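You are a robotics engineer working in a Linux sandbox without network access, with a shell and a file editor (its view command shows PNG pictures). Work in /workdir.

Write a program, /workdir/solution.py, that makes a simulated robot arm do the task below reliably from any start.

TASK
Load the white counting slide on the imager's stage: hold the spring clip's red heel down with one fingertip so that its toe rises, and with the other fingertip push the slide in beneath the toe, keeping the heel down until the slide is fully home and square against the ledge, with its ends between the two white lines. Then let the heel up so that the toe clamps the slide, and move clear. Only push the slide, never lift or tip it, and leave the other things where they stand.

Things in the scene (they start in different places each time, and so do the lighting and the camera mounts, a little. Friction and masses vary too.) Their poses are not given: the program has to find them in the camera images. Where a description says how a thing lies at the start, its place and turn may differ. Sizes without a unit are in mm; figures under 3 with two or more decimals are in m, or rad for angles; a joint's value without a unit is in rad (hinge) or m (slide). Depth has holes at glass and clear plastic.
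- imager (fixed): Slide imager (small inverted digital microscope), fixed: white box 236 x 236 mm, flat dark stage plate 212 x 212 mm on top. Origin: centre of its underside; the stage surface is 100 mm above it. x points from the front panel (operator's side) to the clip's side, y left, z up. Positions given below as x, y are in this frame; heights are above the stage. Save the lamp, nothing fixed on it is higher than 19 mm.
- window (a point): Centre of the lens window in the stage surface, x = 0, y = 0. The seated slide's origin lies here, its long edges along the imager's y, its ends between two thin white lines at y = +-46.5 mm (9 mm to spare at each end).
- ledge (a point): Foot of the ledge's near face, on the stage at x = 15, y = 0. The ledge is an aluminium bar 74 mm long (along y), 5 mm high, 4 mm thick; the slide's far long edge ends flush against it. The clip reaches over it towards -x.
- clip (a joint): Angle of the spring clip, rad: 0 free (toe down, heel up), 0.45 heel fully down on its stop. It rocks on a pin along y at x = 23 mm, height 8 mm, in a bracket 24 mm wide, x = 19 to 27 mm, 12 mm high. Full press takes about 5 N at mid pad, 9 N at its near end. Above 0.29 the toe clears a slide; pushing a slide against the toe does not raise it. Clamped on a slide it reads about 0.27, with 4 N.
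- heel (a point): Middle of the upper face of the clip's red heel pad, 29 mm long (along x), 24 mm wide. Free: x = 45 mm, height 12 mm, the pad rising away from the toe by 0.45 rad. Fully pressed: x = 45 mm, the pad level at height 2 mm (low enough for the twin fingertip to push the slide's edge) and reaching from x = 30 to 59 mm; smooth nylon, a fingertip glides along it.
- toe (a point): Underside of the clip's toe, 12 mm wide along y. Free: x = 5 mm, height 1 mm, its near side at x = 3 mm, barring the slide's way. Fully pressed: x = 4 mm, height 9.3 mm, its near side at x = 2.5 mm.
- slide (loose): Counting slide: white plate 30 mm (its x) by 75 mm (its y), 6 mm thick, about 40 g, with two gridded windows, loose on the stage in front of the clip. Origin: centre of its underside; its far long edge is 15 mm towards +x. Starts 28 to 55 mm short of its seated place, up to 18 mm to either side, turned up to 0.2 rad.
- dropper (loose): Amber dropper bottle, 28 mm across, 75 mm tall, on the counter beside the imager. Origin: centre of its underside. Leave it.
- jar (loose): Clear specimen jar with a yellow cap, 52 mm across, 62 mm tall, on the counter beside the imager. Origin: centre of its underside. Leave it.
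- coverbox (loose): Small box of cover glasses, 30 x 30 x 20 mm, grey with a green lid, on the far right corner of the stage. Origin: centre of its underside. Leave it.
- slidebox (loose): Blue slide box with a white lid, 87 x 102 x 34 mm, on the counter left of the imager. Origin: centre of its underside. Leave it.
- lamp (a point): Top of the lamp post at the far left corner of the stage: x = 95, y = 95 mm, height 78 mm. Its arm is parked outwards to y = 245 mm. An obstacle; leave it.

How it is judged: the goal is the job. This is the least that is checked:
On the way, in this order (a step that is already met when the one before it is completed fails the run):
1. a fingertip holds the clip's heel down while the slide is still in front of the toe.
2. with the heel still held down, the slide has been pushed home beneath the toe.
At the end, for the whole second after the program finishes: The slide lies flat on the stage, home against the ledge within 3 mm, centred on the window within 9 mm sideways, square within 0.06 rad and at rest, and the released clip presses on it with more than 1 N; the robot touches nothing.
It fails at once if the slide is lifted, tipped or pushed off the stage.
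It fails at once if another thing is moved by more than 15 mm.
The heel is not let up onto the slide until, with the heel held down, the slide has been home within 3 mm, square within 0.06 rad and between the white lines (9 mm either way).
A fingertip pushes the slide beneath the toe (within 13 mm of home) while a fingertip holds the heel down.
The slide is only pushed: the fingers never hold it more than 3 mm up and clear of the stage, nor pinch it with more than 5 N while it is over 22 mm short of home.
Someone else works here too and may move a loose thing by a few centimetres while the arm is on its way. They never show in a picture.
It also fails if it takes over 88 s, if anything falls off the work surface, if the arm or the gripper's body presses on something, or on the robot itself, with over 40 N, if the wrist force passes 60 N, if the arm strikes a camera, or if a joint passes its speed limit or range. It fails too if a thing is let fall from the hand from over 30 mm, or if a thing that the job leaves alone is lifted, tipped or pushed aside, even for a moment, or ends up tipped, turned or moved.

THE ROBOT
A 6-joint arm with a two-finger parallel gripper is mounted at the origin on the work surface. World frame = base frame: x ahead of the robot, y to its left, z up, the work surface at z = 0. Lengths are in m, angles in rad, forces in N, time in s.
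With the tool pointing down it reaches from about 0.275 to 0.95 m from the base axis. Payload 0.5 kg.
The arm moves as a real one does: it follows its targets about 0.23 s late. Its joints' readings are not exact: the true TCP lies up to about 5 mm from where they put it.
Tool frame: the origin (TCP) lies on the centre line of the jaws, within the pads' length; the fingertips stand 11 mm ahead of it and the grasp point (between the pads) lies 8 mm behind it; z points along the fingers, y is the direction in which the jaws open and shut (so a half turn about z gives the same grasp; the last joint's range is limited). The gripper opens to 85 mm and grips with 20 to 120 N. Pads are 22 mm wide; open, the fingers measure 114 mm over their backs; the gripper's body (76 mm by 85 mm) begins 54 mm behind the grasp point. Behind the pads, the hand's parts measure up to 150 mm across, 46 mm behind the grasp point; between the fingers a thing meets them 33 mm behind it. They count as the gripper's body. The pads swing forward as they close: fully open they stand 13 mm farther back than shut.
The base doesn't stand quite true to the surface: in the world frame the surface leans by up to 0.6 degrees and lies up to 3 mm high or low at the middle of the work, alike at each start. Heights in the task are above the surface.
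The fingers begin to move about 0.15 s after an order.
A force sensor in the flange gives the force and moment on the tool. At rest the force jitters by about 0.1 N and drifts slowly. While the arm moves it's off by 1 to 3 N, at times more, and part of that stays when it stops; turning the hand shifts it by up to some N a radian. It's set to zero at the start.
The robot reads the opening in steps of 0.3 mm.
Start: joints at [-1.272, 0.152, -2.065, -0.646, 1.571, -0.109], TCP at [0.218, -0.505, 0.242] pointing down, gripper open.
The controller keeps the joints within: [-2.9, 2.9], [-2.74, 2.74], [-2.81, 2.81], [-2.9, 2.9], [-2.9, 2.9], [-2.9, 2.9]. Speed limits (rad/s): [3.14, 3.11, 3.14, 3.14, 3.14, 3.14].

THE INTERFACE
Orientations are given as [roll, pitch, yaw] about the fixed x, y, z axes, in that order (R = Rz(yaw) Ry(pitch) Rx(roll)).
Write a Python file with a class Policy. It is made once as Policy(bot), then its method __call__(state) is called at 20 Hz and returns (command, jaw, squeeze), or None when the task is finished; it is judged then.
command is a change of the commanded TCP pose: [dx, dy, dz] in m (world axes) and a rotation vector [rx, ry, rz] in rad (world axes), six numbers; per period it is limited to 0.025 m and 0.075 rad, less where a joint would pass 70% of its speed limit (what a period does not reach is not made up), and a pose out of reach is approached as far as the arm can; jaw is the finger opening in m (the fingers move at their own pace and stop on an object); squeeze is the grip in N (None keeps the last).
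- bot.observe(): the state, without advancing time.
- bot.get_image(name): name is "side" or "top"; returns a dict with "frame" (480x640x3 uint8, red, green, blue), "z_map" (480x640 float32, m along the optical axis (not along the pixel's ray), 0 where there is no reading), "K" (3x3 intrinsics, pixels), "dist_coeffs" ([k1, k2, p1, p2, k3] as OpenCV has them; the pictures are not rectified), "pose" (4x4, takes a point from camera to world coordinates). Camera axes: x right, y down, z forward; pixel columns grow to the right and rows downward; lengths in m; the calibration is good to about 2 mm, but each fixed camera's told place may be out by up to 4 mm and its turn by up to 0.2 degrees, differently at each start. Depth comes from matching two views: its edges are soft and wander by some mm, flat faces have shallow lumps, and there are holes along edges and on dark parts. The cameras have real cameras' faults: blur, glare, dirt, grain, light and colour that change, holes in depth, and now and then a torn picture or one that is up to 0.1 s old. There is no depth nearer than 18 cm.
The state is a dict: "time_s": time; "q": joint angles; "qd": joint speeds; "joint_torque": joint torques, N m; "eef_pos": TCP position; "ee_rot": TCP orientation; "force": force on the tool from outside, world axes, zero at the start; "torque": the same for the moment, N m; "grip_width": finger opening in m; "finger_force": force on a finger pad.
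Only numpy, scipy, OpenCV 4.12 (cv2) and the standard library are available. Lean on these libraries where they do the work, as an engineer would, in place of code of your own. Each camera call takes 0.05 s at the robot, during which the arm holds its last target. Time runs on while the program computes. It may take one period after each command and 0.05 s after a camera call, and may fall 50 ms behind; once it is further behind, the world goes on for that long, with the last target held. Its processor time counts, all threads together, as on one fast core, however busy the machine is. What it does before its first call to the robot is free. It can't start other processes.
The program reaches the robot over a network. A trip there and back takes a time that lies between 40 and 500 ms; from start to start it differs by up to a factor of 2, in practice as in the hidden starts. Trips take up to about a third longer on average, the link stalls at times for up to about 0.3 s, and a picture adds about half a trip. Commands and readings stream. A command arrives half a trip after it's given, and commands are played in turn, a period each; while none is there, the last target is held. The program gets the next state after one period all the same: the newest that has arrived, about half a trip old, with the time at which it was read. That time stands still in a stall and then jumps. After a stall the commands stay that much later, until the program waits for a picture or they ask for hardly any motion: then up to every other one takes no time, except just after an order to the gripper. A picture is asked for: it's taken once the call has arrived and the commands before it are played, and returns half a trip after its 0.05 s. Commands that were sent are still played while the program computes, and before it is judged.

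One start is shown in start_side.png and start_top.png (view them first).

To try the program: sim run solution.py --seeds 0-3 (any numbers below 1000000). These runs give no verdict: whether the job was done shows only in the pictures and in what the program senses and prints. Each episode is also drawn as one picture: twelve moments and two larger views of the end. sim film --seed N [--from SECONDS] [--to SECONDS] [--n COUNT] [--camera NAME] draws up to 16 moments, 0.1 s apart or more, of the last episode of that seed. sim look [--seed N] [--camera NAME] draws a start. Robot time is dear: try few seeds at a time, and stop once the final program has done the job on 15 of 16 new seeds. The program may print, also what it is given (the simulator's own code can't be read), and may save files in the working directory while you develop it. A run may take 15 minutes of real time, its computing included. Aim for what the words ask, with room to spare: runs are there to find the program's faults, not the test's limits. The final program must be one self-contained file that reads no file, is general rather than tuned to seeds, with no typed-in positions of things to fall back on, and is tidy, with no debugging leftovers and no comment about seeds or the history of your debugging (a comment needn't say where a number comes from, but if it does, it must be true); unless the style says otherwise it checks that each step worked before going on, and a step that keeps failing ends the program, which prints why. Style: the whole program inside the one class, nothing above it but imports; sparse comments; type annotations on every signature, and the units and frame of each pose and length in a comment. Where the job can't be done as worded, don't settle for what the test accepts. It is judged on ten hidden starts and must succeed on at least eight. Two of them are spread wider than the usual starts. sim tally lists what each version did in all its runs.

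View /workdir/start_side.png

View /workdir/start_top.png

```bash
cd /workdir; ls -la; sim --help; nproc; python3 -c "import cv2,scipy,numpy;print(cv2.__version__,scipy.__version__,numpy.__version__)"; python3 -c "import matplotlib"
```

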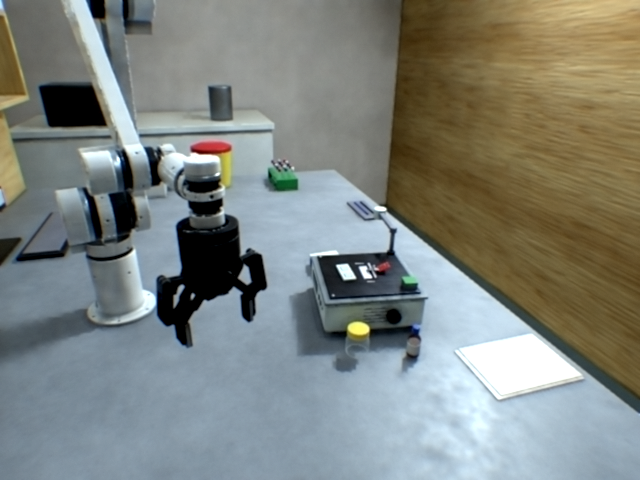

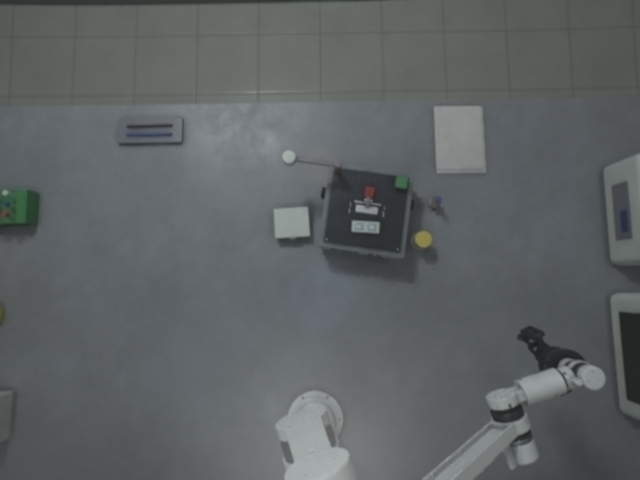

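```text
total 608
drwxr-xr-x  3 agent agent   4096 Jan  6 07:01 .
drwxr-xr-x 23 root  root    4096 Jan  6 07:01 ..
drwxr-xr-x  2 agent agent   4096 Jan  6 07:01 pics
-rw-r--r--  1 agent agent 356449 Jan  1  1970 start_side.png
-rw-r--r--  1 agent agent 247507 Jan  1  1970 start_top.png
usage: sim [-h] {run,look,film,tally} ...

positional arguments:
  {run,look,film,tally}

options:
  -h, --help            show this help message and exit
4
4.12.0 1.16.1 2.3.5
Traceback (most recent call last):
  File "<string>", line 1, in <module>
    import matplotlib
ModuleNotFoundError: No module named 'matplotlib'
```

```bash
cd /workdir; for c in run look film tally; do sim $c --help; done; ls pics
cat > probe.py <<'E'
import numpy as np, pickle, time
class Policy:
    def __init__(s,bot):
        s.bot=bot; s.n=0
    def __call__(s,st):
        print(st)
        d={'top':[],'side':[],'st':st}
        for i in range(4):
            for c in ('top','side'):
                d[c].append(s.bot.get_image(c)); print(s.bot.observe()['time_s'])
        for c in ('top','side'):
            print(d[c][0]['K'],d[c][0]['dist_coeffs'],d[c][0]['pose'])
        pickle.dump(d,open('data_%d.pkl'%(time.time()*1000%1e8),'wb'))
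        return None
E
sim run probe.py --seeds 0-2; ls
```

```text
usage: sim run [-h] [--seeds SEEDS] [--film] program

positional arguments:
  program

options:
  -h, --help     show this help message and exit
  --seeds SEEDS
  --film
usage: sim look [-h] [--seed SEED] [--camera CAMERA]

options:
  -h, --help       show this help message and exit
  --seed SEED
  --camera CAMERA
usage: sim film [-h] [--seed SEED] [--from START] [--to STOP] [--n N]
                [--camera CAMERA]

options:
  -h, --help       show this help message and exit
  --seed SEED
  --from START
  --to STOP
  --n N
  --camera CAMERA
usage: sim tally [-h] [program]

positional arguments:
  program

options:
  -h, --help  show this help message and exit
seed 0: ran (2.66 s)
  peaks (forces smoothed over 0.04 s; joint_speed as a share of its limit): {'wrist_N': 0.08, 'joint_speed': 0.0}
  printed:
    {'time_s': 0.0, 'q': array([-1.272203  ,  0.15214451, -2.06586152, -0.64534838,  1.57080099,
           -0.10920768]), 'qd': array([ 0.00146683, -0.00088311, -0.00311577, -0.00109805, -0.00275443,
           -0.00032764]), 'joint_torque': array([  0.04917596, -12.69338521,  12.70508001,  -2.11474713,
            -0.01379406,   0.02613777]), 'eef_pos': array([ 0.21799285, -0.50441218,  0.24163569]), 'ee_rot': array([-3.14138515e+00,  1.84972962e-03, -1.16299513e+00]), 'force': array([0., 0., 0.]), 'torque': array([-3.63879715e-05, -5.11990384e-04,  3.09708308e-04]), 'finger_force': 0.0, 'grip_width': 0.085484}
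    0.125
    0.2667
    0.4667
    0.6333
    0.8
    0.9917
    1.1333
    1.325
    [[423.28   0.   319.5 ]
     [  0.   423.28 239.5 ]
     [  0.     0.     1.  ]] [-0.05  0.06  0.    0.    0.  ] [[-0.00592695 -0.99500781  0.0996209   0.39964482]
     [-0.99996978  0.00639852  0.00441489 -0.0388351 ]
     [-0.00503028 -0.09959172 -0.99501567  1.26046228]
     [ 0.          0.          0.          1.        ]]
    [[426.58666667   0.         319.5       ]
     [  0.         426.58666667 239.5       ]
     [  0.           0.           1.        ]] [-0.05  0.06  0.    0.    0.  ] [[ 0.9528462  -0.12052455  0.27849229  0.1993499 ]
     [-0.30342931 -0.39004146  0.86936662 -1.02619227]
     [ 0.00384352 -0.9128754  -0.4082202   0.59226164]
     [ 0.          0.          0.          1.        ]]
seed 1: ran (2.26 s)
  peaks (forces smoothed over 0.04 s; joint_speed as a share of its limit): {'wrist_N': 0.08, 'joint_speed': 0.0}
  printed:
    {'time_s': 0.0, 'q': array([-1.27219941,  0.1521478 , -2.06586652, -0.64535195,  1.57080201,
           -0.10919818]), 'qd': array([-6.53924039e-04,  6.11870238e-04, -2.66344947e-03,  5.06776226e-05,
            3.14696728e-03,  2.34826629e-03]), 'joint_torque': array([  0.06334675, -12.77907585,  12.73742266,  -2.10504256,
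             0.0584171 ,   0.06085231]), 'eef_pos': array([ 0.21799439, -0.50440982,  0.24163204]), 'ee_rot': array([-3.14138364e+00,  1.85431615e-03, -1.16300104e+00]), 'force': array([0., 0., 0.]), 'torque': array([0.00593426, 0.00395594, 0.00223609]), 'finger_force': 0.0, 'grip_width': 0.085484}
    0.0917
    0.2083
    0.3333
    0.45
    0.575
    0.6917
    0.8083
    0.9417
    [[423.28   0.   319.5 ]
     [  0.   423.28 239.5 ]
     [  0.     0.     1.  ]] [-0.05  0.06  0.    0.    0.  ] [[-0.02016645 -0.99385392  0.10884713  0.38470784]
     [-0.99975759  0.02100794  0.00658958 -0.02918144]
     [-0.00883573 -0.10868785 -0.99403666  1.28324292]
     [ 0.          0.          0.          1.        ]]
    [[426.58666667   0.         319.5       ]
     [  0.         426.58666667 239.5       ]
     [  0.           0.           1.        ]] [-0.05  0.06  0.    0.    0.  ] [[ 0.94827309 -0.15934725  0.27456619  0.19892062]
     [-0.31597682 -0.39038164  0.86473165 -1.01175817]
     [-0.03060701 -0.90675831 -0.42053844  0.6065461 ]
     [ 0.          0.          0.          1.        ]]
seed 2: ran (2.76 s)
  peaks (forces smoothed over 0.04 s; joint_speed as a share of its limit): {'wrist_N': 0.08, 'joint_speed': 0.0}
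  printed:
    {'time_s': 0.0, 'q': array([-1.27219458,  0.15214793, -2.06586421, -0.64534871,  1.5707981 ,
           -0.1091953 ]), 'qd': array([-0.00103636, -0.00130287,  0.0019056 ,  0.00128482,  0.00166097,
           -0.00258266]), 'joint_torque': array([ 4.94107182e-02, -1.28366781e+01,  1.27025263e+01, -2.11604985e+00,
           -7.86455529e-03, -4.70729991e-02]), 'eef_pos': array([ 0.21799618, -0.50440936,  0.24163258]), 'ee_rot': array([-3.14138742e+00,  1.85578876e-03, -1.16299909e+00]), 'force': array([0., 0., 0.]), 'torque': array([-9.10976189e-05,  8.62118283e-04,  6.50117752e-04]), 'finger_force': 0.0, 'grip_width': 0.085484}
    0.2167
    0.3917
    0.575
    0.7333
    0.9083
    1.075
    1.2417
    1.4167
    [[423.28   0.   319.5 ]
     [  0.   423.28 239.5 ]
     [  0.     0.     1.  ]] [-0.05  0.06  0.    0.    0.  ] [[ 0.01497061 -0.99451416  0.10352522  0.39439706]
     [-0.99969682 -0.01691155 -0.01789617 -0.01129218]
     [ 0.01954876 -0.10322592 -0.99446581  1.2864063 ]
     [ 0.          0.          0.          1.        ]]
    [[426.58666667   0.         319.5       ]
     [  0.         426.58666667 239.5       ]
     [  0.           0.           1.        ]] [-0.05  0.06  0.    0.    0.  ] [[ 0.94786104 -0.13590913  0.28825016  0.19473081]
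     [-0.31864247 -0.4187715   0.85035134 -1.00921361]
     [ 0.00514044 -0.89786365 -0.44024361  0.62798573]
     [ 0.          0.          0.          1.        ]]
3 run
data_18912539.pkl
data_18912629.pkl
data_18912977.pkl
pics
probe.py
start_side.png
start_top.png
```

```bash
cd /workdir; ls pics; cat > rect.py <<'E'
import numpy as np, cv2, pickle, glob,sys
def proj(im,P):
    T=np.linalg.inv(im['pose']); Pc=P@T[:3,:3].T+T[:3,3]
    x=Pc[...,0]/Pc[...,2]; y=Pc[...,1]/Pc[...,2]; r=x*x+y*y; k=im['dist_coeffs']; f=1+k[0]*r+k[1]*r*r
    K=im['K']; return (K[0,0]*x*f+K[0,2]).astype('f4'),(K[1,1]*y*f+K[1,2]).astype('f4')
def cloud(im):
    v,u=np.mgrid[:480,:640]; n=cv2.undistortPoints(np.stack([u,v],-1).reshape(-1,1,2).astype('f4'),im['K'],np.array(im['dist_coeffs'])).reshape(480,640,2)
    z=im['z_map']; P=np.dstack([n*z[...,None],z]); return P@im['pose'][:3,:3].T+im['pose'][:3,3]
if __name__=='__main__':
  rows=[]
  for f in sorted(glob.glob('data_*.pkl')):
    d=pickle.load(open(f,'rb')); im=d['top'][0]; P=cloud(im)
    m=(P[...,2]>.08)&(P[...,2]<.12)&(P[...,0]>.3)&(abs(P[...,1])<.4)&(im['z_map']>0)
    c=np.median(P[m],0); print(c, P[m][:,2].std())
    g=(np.arange(500)-250)*.0006
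    G=np.dstack([c[0]-g[:,None]+0*g, c[1]-g[None]+0*g[:,None], np.full((500,500),c[2])])
    row=[]
    for cam in('top','side'):
        u,v=proj(d[cam][0],G); fr=np.mean([i['frame'] for i in d[cam]],0).astype('u1')
        row.append(cv2.remap(fr,u,v,cv2.INTER_CUBIC)[...,::-1])
    u,v=proj(im,G); z=cv2.remap(np.where(im['z_map']>0,P[...,2],0).astype('f4'),u,v,cv2.INTER_NEAREST)
    row.append(cv2.applyColorMap(np.clip((z-.085)/.035*255,0,255).astype('u1'),cv2.COLORMAP_JET))
    rows.append(np.hstack(row))
  cv2.imwrite('r.png',np.vstack(rows))
E
python3 rect.py
```

View /workdir/r.png

```text
[ 0.57877068 -0.14839362  0.10266272] 0.005443536376464824
[0.49729308 0.04995501 0.09815148] 0.005346991115257561
[0.56363611 0.03081901 0.10327417] 0.005385522880384319
```

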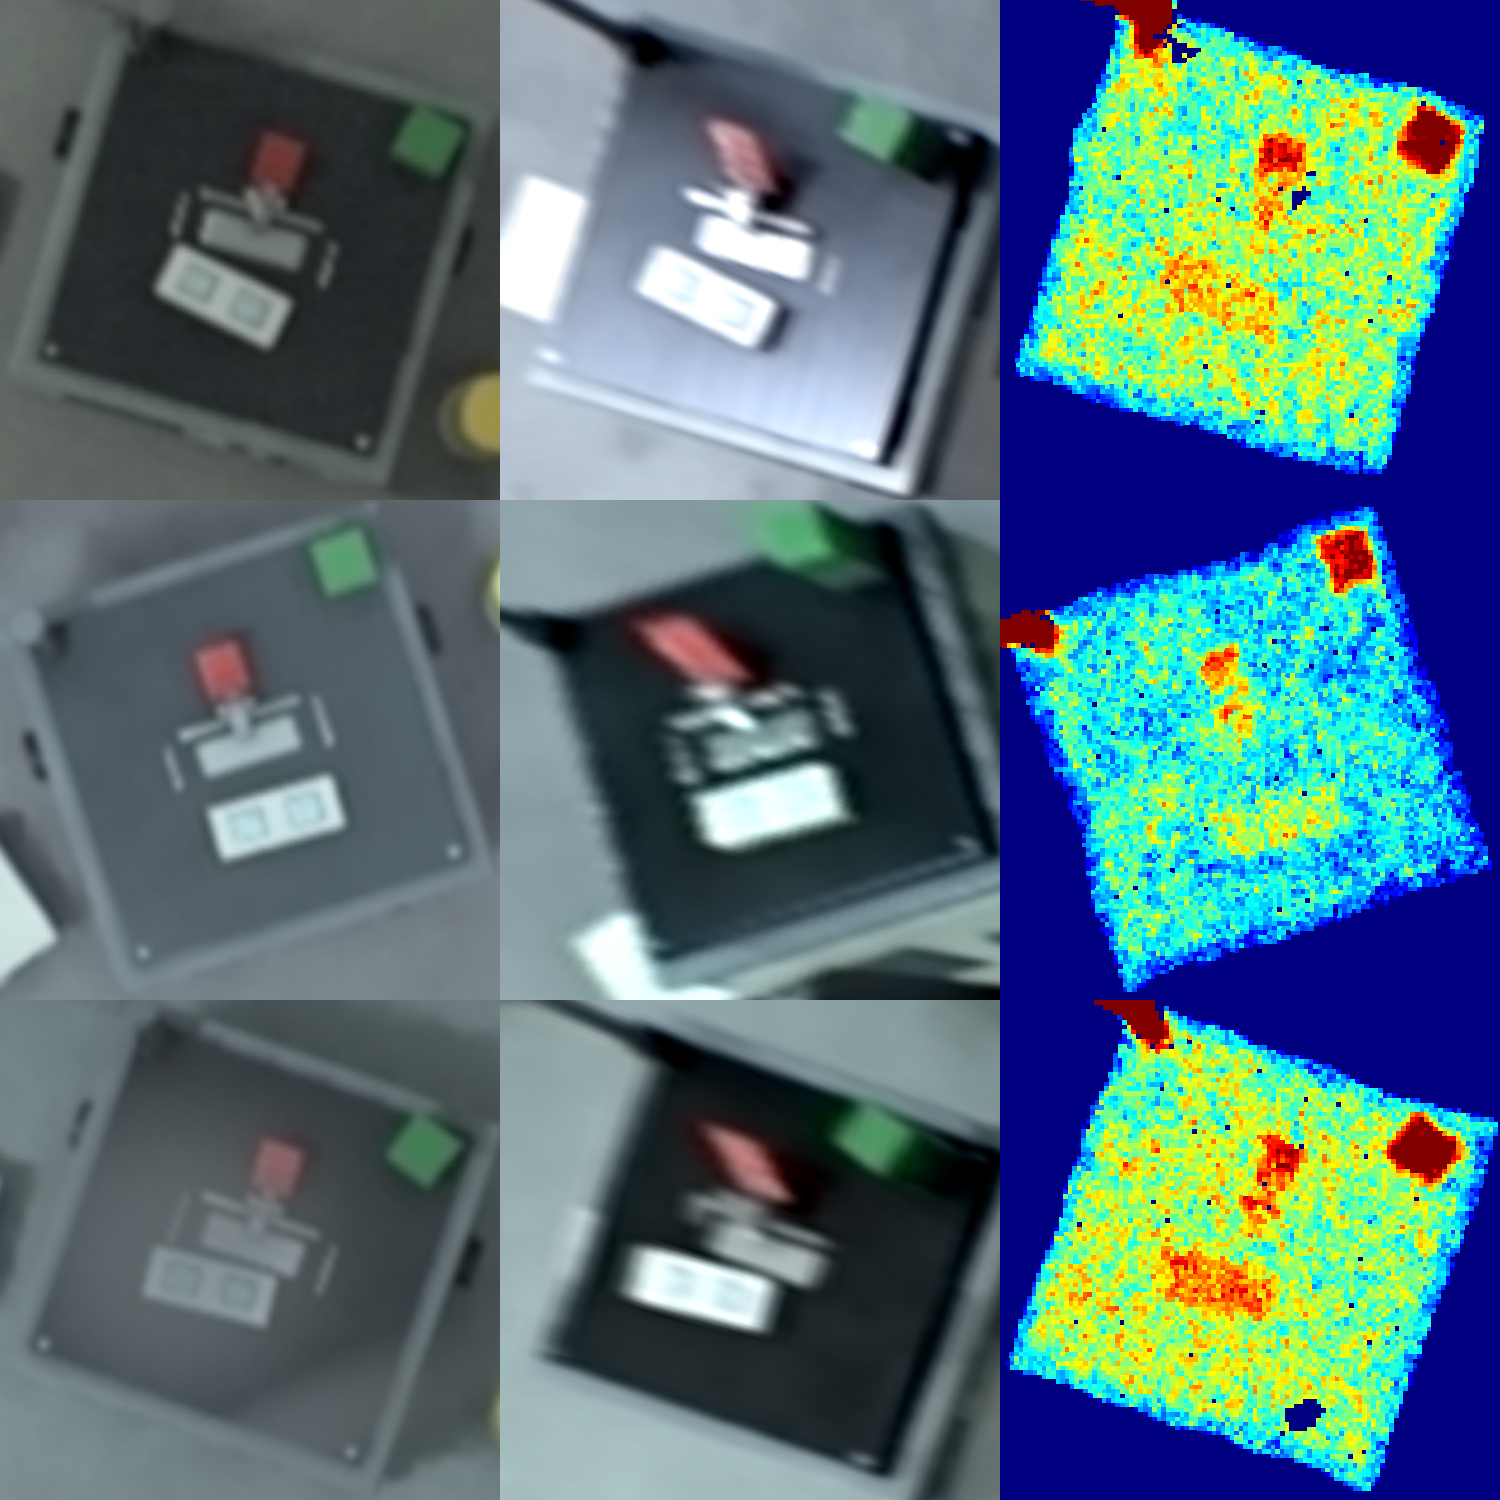

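```bash
cd /workdir; mkdir -p d; mv data_*.pkl d/; cat > probe.py <<'E'
import numpy as np, pickle, time
class Policy:
    def __init__(s,bot):
        s.bot=bot; s.n=0
    def __call__(s,st):
        d={'top':[s.bot.get_image('top') for i in range(3)],'side':[s.bot.get_image('side')],'st':st}
        print(s.bot.observe()['time_s'])
        pickle.dump(d,open('d/data_%d.pkl'%(time.time()*1000%1e8),'wb'))
        return None
E
sim run probe.py --seeds 3-14 | grep -v peaks | tr '\n' ' '; sim look --seed 0 --camera foo; sim film --seed 0 --n 2;  sim film --seed 0 --camera foo; ls pics .
```

```text
seed 3: ran (1.87 s)   printed:     0.5333 seed 4: ran (1.81 s)   printed:     0.475 seed 5: ran (1.95 s)   printed:     0.6167 seed 6: ran (2.07 s)   printed:     0.725 seed 7: ran (2.08 s)   printed:     0.7417 seed 8: ran (2.06 s)   printed:     0.7167 seed 9: ran (1.8 s)   printed:     0.475 seed 10: ran (2.02 s)   printed:     0.6833 seed 11: ran (1.98 s)   printed:     0.65 seed 12: ran (1.96 s)   printed:     0.625 seed 13: ran (2.05 s)   printed:     0.7083 seed 14: ran (1.78 s)   printed:     0.4667 12 run picture: /workdir/pics/part_0_0.png
.:
d
pics
probe.py
r.png
rect.py
start_side.png
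start_top.png

pics:
part_0_0.png
refused: cameras: side, top
refused: cameras: side, top
```

View /workdir/pics/part_0_0.png

```bash
cd /workdir; cat > rect2.py <<'E'
from rect import *
rows=[]
for f in sorted(glob.glob('d/data_*.pkl')):
    d=pickle.load(open(f,'rb')); im=d['top'][0]; P=cloud(im)
    m=(P[...,2]>.08)&(P[...,2]<.12)&(P[...,0]>.3)&(abs(P[...,1])<.4)&(im['z_map']>0)
    c=np.median(P[m],0); print(c)
    g=(np.arange(380)-190)*.0009
    G=np.dstack([c[0]-g[:,None]+0*g, c[1]-g[None]+0*g[:,None], np.full((380,380),c[2])])
    u,v=proj(im,G); fr=np.median([i['frame'] for i in d['top']],0).astype('u1')
    rows.append(cv2.remap(fr,u,v,cv2.INTER_CUBIC)[...,::-1])
cv2.imwrite('r.png',np.vstack([np.hstack(rows[i:i+4]) for i in (3,7,11)]))
E
python3 rect2.py
```

View /workdir/r.png

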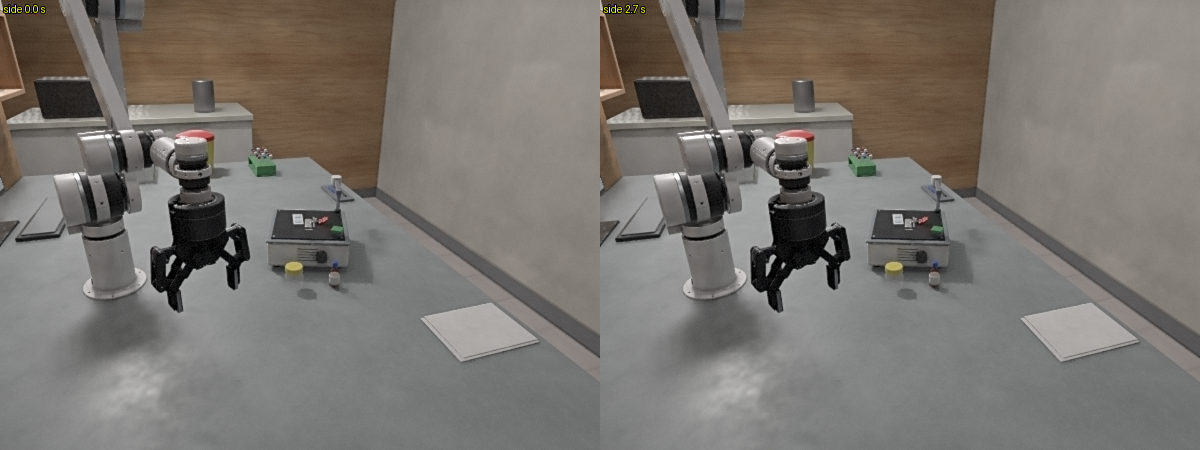

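```text
[ 0.57877068 -0.14839362  0.10266272]
[0.49729308 0.04995501 0.09815148]
[0.56363611 0.03081901 0.10327417]
[ 0.57422021 -0.08915358  0.10148754]
[ 0.57871884 -0.18738078  0.10215441]
[0.5873222  0.04201086 0.09685435]
[0.56297623 0.01434524 0.09802039]
[0.55997324 0.04697585 0.09985956]
[0.5127264  0.15984234 0.10178526]
[ 0.50981966 -0.14175738  0.10274635]
[0.60148873 0.04225027 0.10037288]
[0.41720075 0.23294384 0.1041061 ]
[ 0.50545582 -0.05627131  0.09886162]
[ 0.62749485 -0.0667956   0.10159268]
[ 0.63974307 -0.11569492  0.09894394]
```

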